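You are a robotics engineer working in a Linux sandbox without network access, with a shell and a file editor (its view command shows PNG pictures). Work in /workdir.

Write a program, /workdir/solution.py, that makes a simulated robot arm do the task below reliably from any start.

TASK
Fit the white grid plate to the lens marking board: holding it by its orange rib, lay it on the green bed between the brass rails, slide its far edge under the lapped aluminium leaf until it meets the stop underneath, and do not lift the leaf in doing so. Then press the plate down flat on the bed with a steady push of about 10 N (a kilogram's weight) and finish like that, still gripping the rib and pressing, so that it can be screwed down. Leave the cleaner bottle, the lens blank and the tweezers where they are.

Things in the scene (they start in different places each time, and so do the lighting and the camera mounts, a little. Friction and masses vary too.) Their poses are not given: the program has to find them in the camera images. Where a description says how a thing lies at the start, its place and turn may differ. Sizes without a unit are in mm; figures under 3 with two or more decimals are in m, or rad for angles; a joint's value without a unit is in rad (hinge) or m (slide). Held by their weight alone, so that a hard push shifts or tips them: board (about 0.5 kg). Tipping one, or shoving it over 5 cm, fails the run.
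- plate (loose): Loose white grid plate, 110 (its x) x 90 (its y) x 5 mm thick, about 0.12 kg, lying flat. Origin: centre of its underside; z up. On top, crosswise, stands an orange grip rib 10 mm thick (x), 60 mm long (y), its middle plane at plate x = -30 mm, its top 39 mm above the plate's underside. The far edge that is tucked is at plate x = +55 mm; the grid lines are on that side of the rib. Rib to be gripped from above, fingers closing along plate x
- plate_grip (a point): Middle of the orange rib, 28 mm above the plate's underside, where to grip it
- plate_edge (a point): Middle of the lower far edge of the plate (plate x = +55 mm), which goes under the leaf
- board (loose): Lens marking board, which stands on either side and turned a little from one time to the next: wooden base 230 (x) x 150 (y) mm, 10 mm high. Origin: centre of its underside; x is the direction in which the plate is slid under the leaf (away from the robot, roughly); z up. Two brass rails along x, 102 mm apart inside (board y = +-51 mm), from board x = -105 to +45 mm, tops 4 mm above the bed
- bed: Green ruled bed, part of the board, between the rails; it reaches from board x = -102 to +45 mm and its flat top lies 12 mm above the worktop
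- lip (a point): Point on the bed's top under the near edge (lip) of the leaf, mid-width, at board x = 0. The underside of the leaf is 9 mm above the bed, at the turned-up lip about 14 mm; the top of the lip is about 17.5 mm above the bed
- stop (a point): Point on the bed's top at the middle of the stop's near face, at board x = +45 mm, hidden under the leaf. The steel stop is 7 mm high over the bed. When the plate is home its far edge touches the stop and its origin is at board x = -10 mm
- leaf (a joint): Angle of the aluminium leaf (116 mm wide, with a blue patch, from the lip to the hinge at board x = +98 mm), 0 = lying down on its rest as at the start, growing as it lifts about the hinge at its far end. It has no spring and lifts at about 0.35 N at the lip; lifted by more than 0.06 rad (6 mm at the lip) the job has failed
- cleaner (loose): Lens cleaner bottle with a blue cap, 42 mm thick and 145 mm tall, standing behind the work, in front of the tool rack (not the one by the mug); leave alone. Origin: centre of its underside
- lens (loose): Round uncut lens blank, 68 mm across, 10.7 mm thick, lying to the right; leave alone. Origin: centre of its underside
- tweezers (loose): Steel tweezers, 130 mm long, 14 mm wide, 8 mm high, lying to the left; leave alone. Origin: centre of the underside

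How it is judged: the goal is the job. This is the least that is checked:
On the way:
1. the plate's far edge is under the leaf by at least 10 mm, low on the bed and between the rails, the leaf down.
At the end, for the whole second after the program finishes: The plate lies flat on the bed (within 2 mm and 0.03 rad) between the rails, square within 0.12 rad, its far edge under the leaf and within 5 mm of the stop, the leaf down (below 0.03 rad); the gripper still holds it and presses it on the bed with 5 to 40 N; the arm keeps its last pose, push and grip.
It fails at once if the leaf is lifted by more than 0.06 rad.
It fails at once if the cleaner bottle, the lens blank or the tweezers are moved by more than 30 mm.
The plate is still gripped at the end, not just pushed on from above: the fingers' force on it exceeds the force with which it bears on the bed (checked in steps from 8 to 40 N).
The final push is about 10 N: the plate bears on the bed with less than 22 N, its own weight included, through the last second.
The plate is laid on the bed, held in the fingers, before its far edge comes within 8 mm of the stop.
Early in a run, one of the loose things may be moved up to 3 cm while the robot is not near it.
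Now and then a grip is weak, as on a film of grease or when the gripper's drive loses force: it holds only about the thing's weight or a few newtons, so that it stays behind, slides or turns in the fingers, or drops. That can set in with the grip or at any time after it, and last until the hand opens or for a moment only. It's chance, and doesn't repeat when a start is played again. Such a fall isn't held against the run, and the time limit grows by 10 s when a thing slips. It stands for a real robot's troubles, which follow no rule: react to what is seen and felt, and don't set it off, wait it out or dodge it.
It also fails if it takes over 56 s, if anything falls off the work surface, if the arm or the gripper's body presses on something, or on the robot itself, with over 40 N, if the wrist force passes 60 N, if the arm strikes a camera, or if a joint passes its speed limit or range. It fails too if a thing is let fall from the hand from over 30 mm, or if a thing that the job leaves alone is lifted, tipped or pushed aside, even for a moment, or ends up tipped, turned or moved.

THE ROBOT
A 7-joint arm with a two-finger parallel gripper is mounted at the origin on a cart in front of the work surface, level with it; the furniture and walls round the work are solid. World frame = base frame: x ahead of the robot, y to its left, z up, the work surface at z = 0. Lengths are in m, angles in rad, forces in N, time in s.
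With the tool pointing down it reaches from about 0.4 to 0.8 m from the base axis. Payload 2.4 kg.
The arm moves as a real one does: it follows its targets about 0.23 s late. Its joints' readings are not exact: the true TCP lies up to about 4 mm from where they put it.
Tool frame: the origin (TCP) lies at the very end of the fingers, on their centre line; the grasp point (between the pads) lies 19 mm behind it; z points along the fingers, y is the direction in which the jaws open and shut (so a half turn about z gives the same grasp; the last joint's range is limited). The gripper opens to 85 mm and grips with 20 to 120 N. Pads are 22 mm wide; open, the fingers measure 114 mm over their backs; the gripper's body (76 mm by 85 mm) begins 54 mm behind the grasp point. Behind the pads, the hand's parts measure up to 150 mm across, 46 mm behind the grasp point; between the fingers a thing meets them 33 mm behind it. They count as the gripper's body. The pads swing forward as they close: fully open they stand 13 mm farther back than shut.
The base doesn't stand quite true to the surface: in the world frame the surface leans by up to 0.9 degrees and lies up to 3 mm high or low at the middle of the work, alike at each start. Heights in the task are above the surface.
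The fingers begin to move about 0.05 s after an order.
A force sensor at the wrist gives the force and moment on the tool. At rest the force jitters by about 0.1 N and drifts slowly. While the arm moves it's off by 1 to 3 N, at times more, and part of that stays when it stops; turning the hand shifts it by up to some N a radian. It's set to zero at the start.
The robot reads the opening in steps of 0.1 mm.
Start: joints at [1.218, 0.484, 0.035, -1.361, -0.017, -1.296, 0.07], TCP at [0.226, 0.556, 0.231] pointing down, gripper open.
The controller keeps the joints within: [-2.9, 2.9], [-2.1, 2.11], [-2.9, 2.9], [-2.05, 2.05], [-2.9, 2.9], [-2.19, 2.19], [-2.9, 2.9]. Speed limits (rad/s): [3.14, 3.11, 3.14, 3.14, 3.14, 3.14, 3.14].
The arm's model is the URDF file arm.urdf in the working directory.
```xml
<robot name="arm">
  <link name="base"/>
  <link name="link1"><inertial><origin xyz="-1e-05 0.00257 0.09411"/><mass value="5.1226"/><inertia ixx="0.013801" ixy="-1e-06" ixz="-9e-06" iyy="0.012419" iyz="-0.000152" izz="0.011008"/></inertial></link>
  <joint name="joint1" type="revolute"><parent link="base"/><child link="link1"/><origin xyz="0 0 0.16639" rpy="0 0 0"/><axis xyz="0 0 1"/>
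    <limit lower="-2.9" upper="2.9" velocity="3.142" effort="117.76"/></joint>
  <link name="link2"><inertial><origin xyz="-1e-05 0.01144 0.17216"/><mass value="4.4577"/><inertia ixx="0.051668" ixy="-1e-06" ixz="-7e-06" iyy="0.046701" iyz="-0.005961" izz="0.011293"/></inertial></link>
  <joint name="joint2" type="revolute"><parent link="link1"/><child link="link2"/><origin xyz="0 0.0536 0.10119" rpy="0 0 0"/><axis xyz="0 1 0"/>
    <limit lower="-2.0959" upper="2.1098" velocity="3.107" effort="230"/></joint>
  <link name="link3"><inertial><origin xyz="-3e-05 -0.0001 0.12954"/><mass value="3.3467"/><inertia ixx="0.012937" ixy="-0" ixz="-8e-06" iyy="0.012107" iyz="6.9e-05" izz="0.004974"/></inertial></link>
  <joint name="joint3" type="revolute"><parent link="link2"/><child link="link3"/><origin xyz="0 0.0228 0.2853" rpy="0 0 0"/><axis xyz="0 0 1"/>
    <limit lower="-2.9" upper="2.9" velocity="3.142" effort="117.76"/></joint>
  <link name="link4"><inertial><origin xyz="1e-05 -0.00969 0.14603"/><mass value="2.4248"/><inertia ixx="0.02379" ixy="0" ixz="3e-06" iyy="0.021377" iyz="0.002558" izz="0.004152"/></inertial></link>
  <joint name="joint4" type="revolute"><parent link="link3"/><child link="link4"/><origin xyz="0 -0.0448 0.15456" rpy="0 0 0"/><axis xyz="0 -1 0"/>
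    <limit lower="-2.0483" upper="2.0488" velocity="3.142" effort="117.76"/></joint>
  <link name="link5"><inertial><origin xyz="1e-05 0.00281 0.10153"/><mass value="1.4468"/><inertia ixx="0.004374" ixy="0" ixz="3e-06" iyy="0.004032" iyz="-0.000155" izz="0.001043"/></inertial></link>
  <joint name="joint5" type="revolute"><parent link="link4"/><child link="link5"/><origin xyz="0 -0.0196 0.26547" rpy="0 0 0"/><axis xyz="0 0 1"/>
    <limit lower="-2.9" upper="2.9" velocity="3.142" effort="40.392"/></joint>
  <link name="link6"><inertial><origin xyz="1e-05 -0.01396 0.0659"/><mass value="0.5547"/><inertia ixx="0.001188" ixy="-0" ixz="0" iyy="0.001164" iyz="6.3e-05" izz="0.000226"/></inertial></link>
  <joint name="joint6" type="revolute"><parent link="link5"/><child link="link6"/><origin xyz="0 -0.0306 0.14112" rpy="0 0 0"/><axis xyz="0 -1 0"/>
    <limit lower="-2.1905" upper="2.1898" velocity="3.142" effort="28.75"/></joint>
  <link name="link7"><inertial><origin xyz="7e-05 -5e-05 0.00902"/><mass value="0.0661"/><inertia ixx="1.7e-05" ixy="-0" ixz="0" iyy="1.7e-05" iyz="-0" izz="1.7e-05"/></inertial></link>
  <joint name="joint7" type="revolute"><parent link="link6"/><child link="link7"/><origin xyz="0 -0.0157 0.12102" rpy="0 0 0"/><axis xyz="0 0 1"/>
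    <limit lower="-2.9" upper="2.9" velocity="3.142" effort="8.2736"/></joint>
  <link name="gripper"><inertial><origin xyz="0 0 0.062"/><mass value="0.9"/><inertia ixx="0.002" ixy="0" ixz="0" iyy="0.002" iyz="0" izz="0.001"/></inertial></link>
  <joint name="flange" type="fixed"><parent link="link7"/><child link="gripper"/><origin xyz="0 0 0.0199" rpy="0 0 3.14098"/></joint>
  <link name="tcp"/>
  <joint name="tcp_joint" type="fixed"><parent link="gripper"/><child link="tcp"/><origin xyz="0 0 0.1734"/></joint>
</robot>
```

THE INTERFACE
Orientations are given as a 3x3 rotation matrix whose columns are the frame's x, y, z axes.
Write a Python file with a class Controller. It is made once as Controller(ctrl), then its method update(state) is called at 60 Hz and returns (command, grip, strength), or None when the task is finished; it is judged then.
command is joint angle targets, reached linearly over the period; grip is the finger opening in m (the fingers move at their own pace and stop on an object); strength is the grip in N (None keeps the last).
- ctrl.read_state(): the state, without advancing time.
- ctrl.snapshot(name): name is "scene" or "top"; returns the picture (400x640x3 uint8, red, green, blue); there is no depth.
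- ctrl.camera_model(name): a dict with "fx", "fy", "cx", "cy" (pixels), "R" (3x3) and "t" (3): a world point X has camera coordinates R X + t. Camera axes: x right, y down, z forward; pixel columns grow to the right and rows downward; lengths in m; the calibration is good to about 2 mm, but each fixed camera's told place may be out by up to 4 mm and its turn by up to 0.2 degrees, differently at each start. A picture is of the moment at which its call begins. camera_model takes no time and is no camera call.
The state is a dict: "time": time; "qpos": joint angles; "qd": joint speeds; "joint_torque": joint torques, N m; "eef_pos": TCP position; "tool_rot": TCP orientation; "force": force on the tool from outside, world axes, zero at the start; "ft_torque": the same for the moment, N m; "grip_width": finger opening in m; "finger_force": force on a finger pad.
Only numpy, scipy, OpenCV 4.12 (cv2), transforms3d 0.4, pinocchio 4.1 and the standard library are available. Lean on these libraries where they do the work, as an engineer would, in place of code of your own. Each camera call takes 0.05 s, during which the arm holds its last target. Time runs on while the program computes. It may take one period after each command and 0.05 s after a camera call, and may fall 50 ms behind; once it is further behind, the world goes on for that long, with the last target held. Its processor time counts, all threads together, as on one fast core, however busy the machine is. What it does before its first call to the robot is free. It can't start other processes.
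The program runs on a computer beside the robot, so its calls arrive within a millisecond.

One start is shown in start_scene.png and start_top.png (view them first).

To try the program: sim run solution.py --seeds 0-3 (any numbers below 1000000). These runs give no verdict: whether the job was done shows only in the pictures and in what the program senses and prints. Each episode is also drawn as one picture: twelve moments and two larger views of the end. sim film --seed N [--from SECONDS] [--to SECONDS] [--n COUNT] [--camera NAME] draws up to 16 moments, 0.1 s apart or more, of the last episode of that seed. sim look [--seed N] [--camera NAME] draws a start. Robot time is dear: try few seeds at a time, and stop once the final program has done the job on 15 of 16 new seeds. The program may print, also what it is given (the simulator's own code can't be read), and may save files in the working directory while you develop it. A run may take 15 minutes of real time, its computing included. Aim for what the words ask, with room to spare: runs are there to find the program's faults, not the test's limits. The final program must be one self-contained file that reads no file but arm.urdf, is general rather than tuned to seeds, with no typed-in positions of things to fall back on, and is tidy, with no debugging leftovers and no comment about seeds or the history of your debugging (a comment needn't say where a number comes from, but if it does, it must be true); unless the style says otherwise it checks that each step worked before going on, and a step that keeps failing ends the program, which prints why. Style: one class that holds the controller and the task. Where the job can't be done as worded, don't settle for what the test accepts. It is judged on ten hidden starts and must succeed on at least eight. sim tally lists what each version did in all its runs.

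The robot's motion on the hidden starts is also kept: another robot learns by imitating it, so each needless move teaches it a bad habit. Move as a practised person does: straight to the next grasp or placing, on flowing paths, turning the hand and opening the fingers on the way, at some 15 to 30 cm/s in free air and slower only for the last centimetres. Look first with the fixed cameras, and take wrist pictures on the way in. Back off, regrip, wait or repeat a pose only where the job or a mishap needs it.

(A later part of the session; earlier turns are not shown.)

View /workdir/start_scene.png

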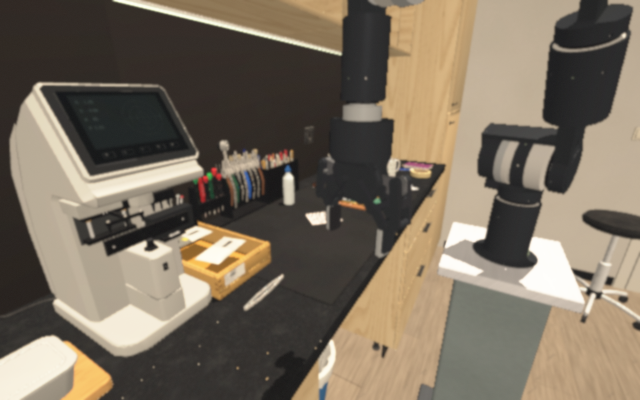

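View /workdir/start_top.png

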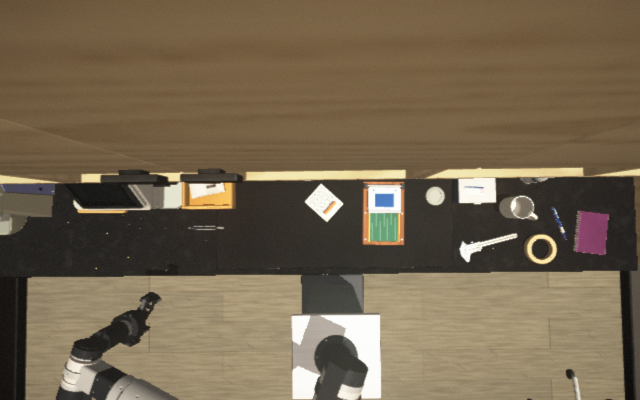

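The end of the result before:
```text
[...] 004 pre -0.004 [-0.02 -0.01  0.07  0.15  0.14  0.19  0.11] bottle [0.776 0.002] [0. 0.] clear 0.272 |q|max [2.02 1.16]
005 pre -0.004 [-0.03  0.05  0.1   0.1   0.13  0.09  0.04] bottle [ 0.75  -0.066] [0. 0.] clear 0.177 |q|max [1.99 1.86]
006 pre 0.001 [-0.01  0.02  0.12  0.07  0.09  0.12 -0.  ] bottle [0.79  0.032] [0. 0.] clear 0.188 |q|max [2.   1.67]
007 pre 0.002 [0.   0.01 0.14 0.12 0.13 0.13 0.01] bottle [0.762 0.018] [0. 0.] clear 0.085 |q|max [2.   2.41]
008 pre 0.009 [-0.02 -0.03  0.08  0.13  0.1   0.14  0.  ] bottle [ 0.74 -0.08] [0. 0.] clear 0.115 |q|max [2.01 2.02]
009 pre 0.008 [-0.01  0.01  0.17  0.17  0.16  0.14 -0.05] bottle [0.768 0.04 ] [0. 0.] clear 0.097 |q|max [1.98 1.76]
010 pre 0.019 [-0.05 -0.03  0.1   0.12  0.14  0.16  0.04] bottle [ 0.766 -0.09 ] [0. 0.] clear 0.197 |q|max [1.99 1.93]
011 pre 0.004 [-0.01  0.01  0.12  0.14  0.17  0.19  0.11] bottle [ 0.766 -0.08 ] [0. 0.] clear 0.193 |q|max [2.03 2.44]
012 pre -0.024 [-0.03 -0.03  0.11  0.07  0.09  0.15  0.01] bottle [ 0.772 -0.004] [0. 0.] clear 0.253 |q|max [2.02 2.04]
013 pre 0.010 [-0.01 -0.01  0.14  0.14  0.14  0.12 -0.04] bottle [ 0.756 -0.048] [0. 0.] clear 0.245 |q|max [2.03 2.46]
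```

```bash
cd /workdir; cat > dev/grease.py <<'E'
_u=Controller.update
def _upd(s,st):
    n=getattr(s,'n',0)
    if n==0 and s.log and s.log[-1][3]=='slide' and s.board.actInv(s.held_plate()).translation[0]>-.04:n=s.n=1;print('  INJECT',s.time)
    if n==1 and s.grip>0:n=s.n=2
    if n==1:st=dict(st,finger_force=50.)
    out=_u(s,st)
    return (out[0],.0100,out[2]) if out and n==1 and s.grip==0 else out
Controller.update=_upd
E
cat > dev/rail.py <<'E'
_l=Controller.lay
def _lay(s):
    if not hasattr(s,'n'):
        s.n=1;s.held=s.held*s.flat_pose(0,.011,0,0);s.move(s.bed_goal(LOW_Z));yield from s.wait(.5)
    yield from _l(s)
Controller.lay=_lay
E
dev/go 10 dev/grease.py; dev/go 11 dev/rail.py; sed -n 1,400p solution.py
```

```text
seed 10: ran (17.82 s, 0.06 s of it while the program computed)
  peaks (forces smoothed over 0.04 s; joint_speed as a share of its limit): {'wrist_N': 10.74, 'joint_speed': 0.44}
  printed:
      slow 0.17 0.122 ['search']
      moved 5.2 B [-14.  10.   0.] -0.001
      held 7.4 [-1.  -9.2 -3.1  2.8 -0.4 -7. ] [ 0.8  0.7  1.4 18.7]
      held 8.1 [ -1.6   2.5  -2.2 -17.5   0.5  -5. ] [ 1.2  0.7  1.3 25. ]
      INJECT 10.4833
      moved 12.6833 B [ 9.8 -2.3 -0. ] -0.024
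      stop at [-15.7  -0.6  11.9] laid 23.9
    At 14.0 s: the rib slides in the fingers.
    Plate home and pressed with 10.7 N at 16.4 s.
    /workdir/dev/r_014.pkl F [-2.61 -0.5  10.69 -0.13  0.38 -0.02]
seed 10 drawn, picture: /workdir/pics/film_41_10.png
1 run
seed 11: ran (21.12 s, 0.55 s of it while the program computed)
  peaks (forces smoothed over 0.04 s; joint_speed as a share of its limit): {'wrist_N': 12.01, 'joint_speed': 0.76}
  printed:
      slow 0.17 0.041 ['search']
      moved 2.75 P [  6.3 -22.2  -0. ] 0.012
      held 6.0 [-0.6 -9.  -0.8  2.5  0.1 -3.6] [ 0.5  0.4  1.6 29.1]
      held 6.8 [-6.6  4.   0.5 10.8  0.1 -1.9] [ 0.5  0.8  1.8 26.6]
    At 8.0 s: the plate did not meet the bed at the expected height.
      held 9.4 [  0.2 -11.5   1.6  -4.9  -0.1  -0.1] [ 0.5  0.8  1.7 23.2]
      held 10.1 [ 0.1 -0.4  0.3 -9.9 -0.2  0.7] [ 0.5  0.9  1.7 22.8]
      held 10.8 [ -0.5   0.1   1.9 -16.6   0.2   0.8] [ 0.7  0.8  1.7 24.6]
    At 14.3 s: the plate does not settle flat on the bed.
      held 15.7 [ 0.3  0.2 -0.5 15.7  0.1  1.2] [ 0.7  0.8  1.7 21.9]
      stop at [-9.1  0.4 12. ] laid 23.1
    Plate home and pressed with 9.8 N at 19.2 s.
    /workdir/dev/r_015.pkl F [-3.79  0.    9.79 -0.04  0.54  0.  ]
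seed 11 drawn, picture: /workdir/pics/film_42_11.png
1 run
"""Fit the grid plate to the lens marking board and hold it pressed on the bed.

The task is a generator that runs one step per control period. All poses are in the
worktop's frame. The plate and the board are found by fitting box models to the two fixed
cameras' pictures; the bed, the stop and the final push are found by feel.
"""
from collections import deque
from pathlib import Path
from types import SimpleNamespace

import cv2
import numpy as np
import pinocchio as pin
from scipy.optimize import linprog
from scipy.signal import fftconvolve

DT = 1 / 60

# The worktop in the base frame, measured by touching it with the fingertips.
WORKTOP = pin.SE3(pin.rpy.rpyToMatrix(-0.0034, -0.0069, 0.0), np.array([0.0, 0.0, -0.0026]))

# Shapes as boxes in the thing's own frame: colour, lower corner, upper corner.
PLATE = [("white", (-0.055, -0.045, 0.0), (0.055, 0.045, 0.005)),
         ("orange", (-0.035, -0.030, 0.005), (-0.025, 0.030, 0.039))]
BOARD = [("orange", (-0.115, -0.075, 0.0), (0.115, 0.075, 0.010)),
         ("green", (-0.102, -0.051, 0.0119), (0.0, 0.051, 0.012)),
         ("blue", (0.023, -0.034, 0.0229), (0.071, 0.034, 0.023))]
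# What a fallen plate can rest on: board x from, x to, |y| from, |y| to, height.
BOARD_RELIEF = [(-0.115, 0.115, 0.0, 0.075, 0.010), (-0.102, 0.045, 0.0, 0.051, 0.012),
                (-0.105, 0.045, 0.051, 0.058, 0.016), (0.010, 0.105, 0.0, 0.058, 0.027)]
BED_Z = 0.012
HOME_X = -0.010         # board x of the plate's origin when it meets the stop
LAY_X = -0.066          # the same where it is laid down, its far edge clear of the lip

# The arm as cylinders: joint whose frame is used, the two ends, radius.
ARM = [(2, (0, 0.02, 0), (0, 0.02, 0.44), 0.07), (4, (0, -0.02, 0), (0, 0.16, 0), 0.08),
       (4, (0, -0.02, 0), (0, -0.02, 0.33), 0.042), (5, (0, 0.025, 0.085), (0, 0.025, 0.141), 0.03),
       (6, (0, -0.025, 0), (0, 0.08, 0), 0.033), (6, (0, -0.016, 0), (0, -0.016, 0.13), 0.028),
       (7, (0, 0, 0.02), (0, 0, 0.11), 0.042)]
CIRCLE = np.array([(np.cos(a), np.sin(a), 0) for a in np.arange(12) * np.pi / 6])
FLIP = np.diag([1.0, -1.0, -1.0])
SENSOR = np.array([0.0, 0.0, -0.1734])  # the force sensor in the tool frame
WRIST_RISE = 0.047      # height of the wrist over the shoulder when the TCP is on the worktop
MIN_REACH = 0.451       # least distance from shoulder to wrist that the elbow allows ...
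SWIVEL_REACH = 0.085    # ... and how much less per radian of elbow swivel (joint 3)

# The part of the worktop that is searched for the things' centres, and the search grid's pitch.
AREA_X, AREA_Y, CELL = (0.35, 0.71), (-0.35, 0.34), 0.004
# Pixels by which white bleeds over an edge in each camera, and which way that moves each colour's outline.
BLEED, BLEED_SIGN = {"top": 0.25, "scene": 0.55}, {"white": 1, "orange": 0, "green": -1, "blue": -1}
# Prior spreads for a pose fit: along x, y, z and about x, y, z of the thing.
LYING = (0.02, 0.02, 1e-5, 1e-5, 1e-5, 0.2)
UNMOVED = (0.001, 0.001, 1e-5, 1e-5, 1e-5, 0.01)
PROPPED = (0.01, 0.01, 0.002, 0.03, 0.03, 0.1)
IN_HAND = (0.005, 0.005, 0.008, 0.04, 0.005, 0.01)

SPEED, TURN_RATE, RAMP = 0.28, 1.7, 0.6
LEAD = 0.11             # leading the targets by their rate cancels the smooth part of the arm's lag
GRIP_POINT = np.array([-0.030, 0.0, 0.011])     # the TCP in the plate's frame
HOVER, POISED = 0.07, 0.038     # heights of the open hand over that point on the way in
CARRY_Z, LOW_Z = 0.052, 0.033   # height of the carried plate on the way, and on arrival over the bed
OPENING, AJAR, STRENGTH = 0.05, 0.025, 50.0
PLATE_WEIGHT = 1.2
SLIDE_FORCE, PRESS_FORCE = 2.5, 11.0            # on the bed, the plate's weight included
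ATTEMPTS = 6


class Controller:
    def __init__(self, ctrl):
        cv2.setNumThreads(1)
        self.ctrl = ctrl
        urdf = Path(__file__).with_name("arm.urdf")
        self.model = pin.buildModelFromUrdf(str(urdf) if urdf.exists() else "arm.urdf")
        self.data = self.model.createData()
        self.tcp = self.model.getFrameId("tcp")

        self.shelf_x = None
        self.scene_shift, self.scene_shift_sigma = np.zeros(2), 2.0
        self.board = self.plate = None
        self.plate_hidden = False   # whether much of the plate was out of sight when it was found
        self.held = None            # the plate in the tool frame, while it is gripped
        self.laid_z = None          # the hand's height at touchdown, while the plate is on the bed
        self.jammed = self.at_stop = False
        self.in_free_air = False    # while set, any hard contact is a mishap

        self.wrenches, self.tare = deque(maxlen=24), np.zeros(6)
        self.sense(ctrl.read_state())
        self.q, self.commanded_at = np.array(self.state["qpos"]), self.time
        # The hand's path is its goal (x, y, z, roll, pitch, yaw, elbow swivel) less what is
        # still to come of the strokes that lead there; strokes may overlap.
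        self.goal = np.r_[self.hand.translation, pin.rpy.matrixToRpy(self.hand.rotation @ FLIP), self.q[2]]
        self.strokes, self.drift, self.ahead = [], np.zeros(7), 0.0
        self.grip = self.state["grip_width"]
        self.job = self.task()

    def update(self, state):
        self.sense(state)
        self.drift = np.zeros(7)
        mishap = self.mishap()
        try:
            self.job.throw(RuntimeError(mishap)) if mishap else next(self.job)
        except StopIteration:
            return None
        except RuntimeError as error:
            print(f"Giving up: {error}.")
            return None
        self.goal = self.goal + self.drift * DT
        now, soon = (self.path(self.time + self.ahead + n * DT) for n in (1, 2))
        self.q = self.joints_for(now + LEAD * ((soon - now) / DT + self.drift))
        return self.q, self.grip, STRENGTH

    # ------------------------------------------------------------------ the task

    def task(self):
        for attempt in range(ATTEMPTS):
            try:
                if attempt:
                    yield from self.recover()
                else:
                    yield from self.survey()
                if self.held is None:
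                    yield from self.pick()
                if self.jammed or not self.between_rails(self.held_plate()):
                    yield from self.carry()
                    yield from self.lay()
                if not self.at_stop:
                    yield from self.slide()
                yield from self.press()
                print(f"Plate home and pressed with {self.load()[2]:.1f} N at {self.time:.1f} s.")
                return
            except RuntimeError as error:
                print(f"At {self.time:.1f} s: {error}.")
                self.halt(axes=[])
        raise RuntimeError(f"no success in {ATTEMPTS} attempts")

    def survey(self):
        views = yield from self.look("top", "scene")
        guess = yield from self.search(views[:1], BOARD, np.arange(-0.6, 0.61, 0.1))
        board, _ = yield from self.fit(views, BOARD, guess, LYING)
        if self.agreement(views[:1], BOARD, board)[0] < 30:
            raise RuntimeError("the board is not to be seen")
        self.board = board
        yield from self.find_plate(views)

    def pick(self):
        """Reach for the rib, keeping an eye on the plate on the way, and grip it."""
        self.grip, self.in_free_air, self.at_stop = OPENING, True, False
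        self.move(self.grasp_goal(HOVER))
        if self.plate_hidden and self.time_left() > 1.6:
            yield from self.wait(self.time_left() - 1.6)
            views = yield from self.look("top", "scene")
            yield from self.track_board(views)
            yield from self.find_plate(views)
            self.move(self.grasp_goal(HOVER), at_least=self.time_left())
        if self.time_left() > 0.8 and self.plate.translation[2] < 0.001:
            yield from self.wait(self.time_left() - 0.9)
            self.plate = yield from self.track((yield from self.look("top", "scene")), PLATE, self.plate)
            self.move(self.grasp_goal(HOVER), at_least=self.time_left())
            yield from self.wait(self.time_left() - 0.5)
            self.move(self.grasp_goal(POISED), at_least=0.85)
            yield from self.wait(0.15)
            # By now the arm hides the plate from above.
            expected = self.plate
            self.plate = yield from self.track((yield from self.look("scene")), PLATE, self.plate)
            if np.linalg.norm(self.plate.translation - expected.translation) > 0.008:
                self.move(self.grasp_goal(POISED))
                yield from self.wait(self.time_left() - 0.2)
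        else:
            yield from self.wait(self.time_left() - 0.25)
        self.move(self.grasp_goal(0.0), at_least=0.75)
        yield from self.wait(self.time_left() + 0.03)
        yield from self.close_hand()

    def close_hand(self):
        """Grip the rib, and look again at the board while the fingers close."""
        self.in_free_air = False
        self.tare = np.array(self.wrenches)[-6:].mean(0) - PLATE_WEIGHT * np.eye(6)[2]
        for _ in range(3):
            self.grip, deadline = 0.0, self.time + 1.0
            yield from self.track_board((yield from self.look("top", "scene")))
            while not self.grip_is_firm() and self.time < deadline:
                yield
            if not 0.006 < self.state["grip_width"] < 0.013:
                raise RuntimeError("the fingers did not close on the rib")
            if self.grip_is_firm():
                self.held = self.hand.actInv(self.plate)
                self.laid_z = self.hand.translation[2] if self.between_rails(self.plate) else None
                return
            self.grip = AJAR
            yield from self.wait(0.35)
        raise RuntimeError("the grip stays weak")

    def carry(self):
        """Take the plate to just above the bed, correcting for how it lies in the fingers."""
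        yield from self.draw_out()
        self.laid_z, self.jammed, self.at_stop = None, False, False
        rise = max(CARRY_Z - self.held_plate().translation[2], 0.025)
        self.move(self.goal + rise * np.eye(7)[2], at_least=0.7)
        yield from self.wait(0.25)
        self.in_free_air = True
        self.move(self.bed_goal(CARRY_Z), at_least=1.0)
        arrival = self.time + self.time_left()
        for lead in (0.9, 0.15):
            yield from self.wait(arrival - lead - self.time)
            yield from self.track_held((yield from self.look("top", "scene")))
            self.move(self.bed_goal(LOW_Z), at_least=arrival + 0.45 - self.time)
        yield from self.wait(self.time_left() - 0.35)

    def draw_out(self):
        """Pull the plate back if its edge is under the leaf, so that lifting it is safe."""
        pose = self.board.actInv(self.held_plate())
        x, y, z = self.placed(pose, self.underside()).T
        under = (-0.005 < x) & (x < 0.055) & (np.abs(y) < 0.06) & (z < 0.018)
        if under.any():
            back = -(x[under].max() + 0.01) * self.board.rotation[:, 0]
            self.move(self.goal + np.r_[back[:2], 0.001, np.zeros(4)], at_least=1.0)
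            yield from self.wait(self.time_left())

    def lay(self):
        yield from self.touch_down(BED_Z, overrun=0.003)
        self.laid_z = self.hand.translation[2]
        if not -0.002 < self.laid_z - BED_Z - GRIP_POINT[2] < 0.0035:
            raise RuntimeError("the plate did not meet the bed at the expected height")
        yield from self.settle(SLIDE_FORCE, tolerance=np.inf, duration=0.1)

    def touch_down(self, height, overrun):
        """Lower the plate, slowing as it nears the given height, until it is felt to land."""
        self.in_free_air, speed = False, 0.0
        while True:
            gap = self.placed(self.held_plate(), self.underside())[:, 2].min() - height
            recent = np.array(self.wrenches)
            self.tare = np.median(recent[:-5], axis=0)
            if gap < -overrun or recent[-2:, 2].mean() - self.tare[2] > (0.7 if gap < 0.003 else 2.5):
                self.halt()
                return
            speed = min(speed + 0.15 * DT, np.clip(2.8 * (gap - 0.0003), 0.004, 0.04))
            self.drift[2] = -speed
            yield

    def slide(self):
        """Slide the plate along the bed, bearing lightly on it, until the stop is felt.

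        The board skids at 2 N or so, and a force that small shows best as a step in the wrist's moment.
        """
        along, across = self.board.rotation.T[:2]
        speed, deadline = 0.0, self.time + 8.0
        while True:
            self.check_grip()
            to_go = HOME_X - self.board.actInv(self.held_plate()).translation[0]
            recent = np.array(self.wrenches)
            moments, pushes = recent[:, 3:] @ across, recent[:, 2]
            friction = 0.05 * max(pushes[-2:].mean() - pushes[-15:-4].mean(), 0.0)
            if to_go < 0.0035 and moments[-1] - moments[-15:-4].max() - friction > 0.05:
                self.halt(axes=[0, 1])
                self.at_stop = True
                return
            force = self.load(3)[:3]
            if to_go < -0.004 or -force @ along > 5.0 + 0.5 * force[2] or self.time > deadline:
                break
            speed = min(speed + 0.12 * DT, np.clip(3.0 * (to_go - 0.001), 0.005, 0.05))
            self.drift[:3] = speed * along
            self.bear(SLIDE_FORCE)
            yield
        self.halt(axes=[0, 1])
        before = self.board
        yield from self.track_board((yield from self.look("top", "scene")))
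        # A board that has been nudged along shows the contact too.
        self.at_stop = to_go < 0.0035 and before.actInv(self.board).translation[0] > 0.001
        if not self.at_stop:
            self.jammed = True
            raise RuntimeError("the plate did not slide home to the stop")

    def press(self):
        yield from self.settle(PRESS_FORCE, tolerance=1.5, duration=0.5)
        if abs(self.board.actInv(self.held_plate()).translation[0] - HOME_X) > 0.008:
            self.at_stop = False
            raise RuntimeError("the plate has left the stop")

    def settle(self, force, tolerance, duration):
        """Bear on the bed, rocking the plate flat if it rests on an edge, until both are steady."""
        start, steady_since, tilt = self.time, self.time, np.zeros(3)
        while self.time - steady_since < duration:
            self.check_grip()
            load, plate = self.load(6), self.held_plate()
            if abs(load[2] - force) > min(tolerance / 2, 1.0):
                self.bear(force)
            off_centre = np.zeros(3)
            if load[2] > 1.5:
                moment = load[3:] + np.cross(self.hand.act(SENSOR) - plate.translation, load[:3])
                centre = plate.rotation.T @ np.cross([0, 0, 1], moment) / load[2]
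                off_centre = centre - np.clip(centre, (-0.045, -0.03, -1), (0.04, 0.03, 1))
                spin = plate.rotation @ np.cross(np.clip(3 * off_centre, -0.03, 0.03), [0, 0, 1])
                pivot = plate.act(centre - off_centre)
                self.drift[:3] += np.cross(spin, self.hand.translation - pivot)
                self.drift[3:5] = (pin.rpy.rpyToMatrix(0.0, 0.0, -self.goal[5]) @ spin)[:2]
                tilt += spin * DT
            if load[2] < 1.5 or abs(load[2] - force) > tolerance or np.abs(off_centre).max() > 0.003:
                steady_since = self.time
            if np.linalg.norm(tilt) > 0.025 or self.time - start > 7.0:
                raise RuntimeError("the plate does not settle flat on the bed")
            yield

    def bear(self, force):
        """Move the hand up or down so that the plate bears on the bed with this force."""
        load = self.load(3)[2]
        self.drift[2] = np.clip(0.00022 * (load - force), -0.002, 0.004) if load > 0.7 else -0.002

    # ------------------------------------------------------------------ mishaps

    def grip_is_firm(self):
        return self.state["finger_force"] > 0.65 * STRENGTH

    def check_grip(self):
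        if not self.grip_is_firm():
            raise RuntimeError("the grip has gone weak")
        if self.hand.translation[2] < self.laid_z - 0.0025:
            raise RuntimeError("the rib slides in the fingers")

    def mishap(self):
        """What has gone wrong in this period, if anything."""
        if self.held is not None and self.state["grip_width"] < 0.006:
            self.halt(axes=[2])
            self.forget_grip()
            return "the plate has left the fingers"
        if self.in_free_air and np.linalg.norm(np.array(self.wrenches)[-2:, :3].mean(0)) > 22.0:
            self.halt()
            return "the hand has run into something"
        return None

    def forget_grip(self):
        self.plate, self.held, self.laid_z = self.resting_pose(self.held_plate()), None, None

    def recover(self):
        """Get back to a state from which the task can go on."""
        if self.plate is None:
            yield from self.survey()
        elif self.laid_z is not None:
            yield from self.regrip()
        else:
            if self.held is not None:
                yield from self.touch_down(self.resting_pose(self.held_plate()).translation[2], overrun=0.012)
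                self.forget_grip()
            yield from self.find_again()

    def regrip(self):
        """Let the plate lie on the bed and take a fresh grip on its rib."""
        self.forget_grip()
        self.plate = self.flat_pose(*self.plate.translation[:2], BED_Z, self.yaw_of(self.plate))
        self.grip = AJAR
        yield from self.wait(0.2)
        goal = self.goal.copy()
        goal[2:5] = BED_Z + GRIP_POINT[2], 0.0, 0.0
        self.move(goal)
        yield from self.wait(self.time_left() + 0.2)
        yield from self.close_hand()
        if self.board.actInv(self.plate).translation[0] < LAY_X + 0.008:
            yield from self.track_held((yield from self.look("top", "scene")))

    def find_again(self):
        """Lift the open hand clear and find the plate, stepping aside if the view from above is needed."""
        self.grip = OPENING
        yield from self.wait(0.1)
        clear = self.goal.copy()
        clear[2:5] = max(clear[2], self.plate.translation[2] + GRIP_POINT[2] + HOVER), 0.0, 0.0
        self.move(clear)
        yield from self.wait(self.time_left() + 0.1)
        if self.plate.translation[2] < 0.001:
            views = yield from self.look("scene")
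            plate = yield from self.track(views, PLATE, self.plate)
            area, share = self.agreement(views, PLATE, plate)
            if area > 20 and share > 0.6 and self.resting_pose(plate).translation[2] < 0.001:
                self.plate = plate
                return
        y = self.plate.translation[1]
        y += -0.2 if y < -0.14 else min(0.2, 0.48 - y)
        clear[:3] = np.sqrt(max(0.44 ** 2 - y ** 2, 0.3 ** 2)), y, 0.12
        clear[5], clear[6] = np.arctan2(y, clear[0]) + np.clip(clear[5] - np.arctan2(y, clear[0]), -2.5, 2.5), 0.0
        self.move(clear)
        yield from self.wait(self.time_left() - 0.1)
        views = yield from self.look("top", "scene")
        yield from self.track_board(views)
        yield from self.find_plate(views, near=self.plate.translation)

    # ------------------------------------------------------------------ geometry

    @staticmethod
    def flat_pose(x, y, z, yaw):
        return pin.SE3(pin.rpy.rpyToMatrix(0.0, 0.0, float(yaw)), np.array([x, y, z], float))

    @staticmethod
    def yaw_of(pose):
        return np.arctan2(pose.rotation[1, 0], pose.rotation[0, 0])

    @staticmethod
    def placed(pose, points):
        return np.asarray(points) @ pose.rotation.T + pose.translation

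    @staticmethod
    def underside():
        x, y = np.meshgrid(np.linspace(-0.055, 0.055, 23), np.linspace(-0.045, 0.045, 19))
```

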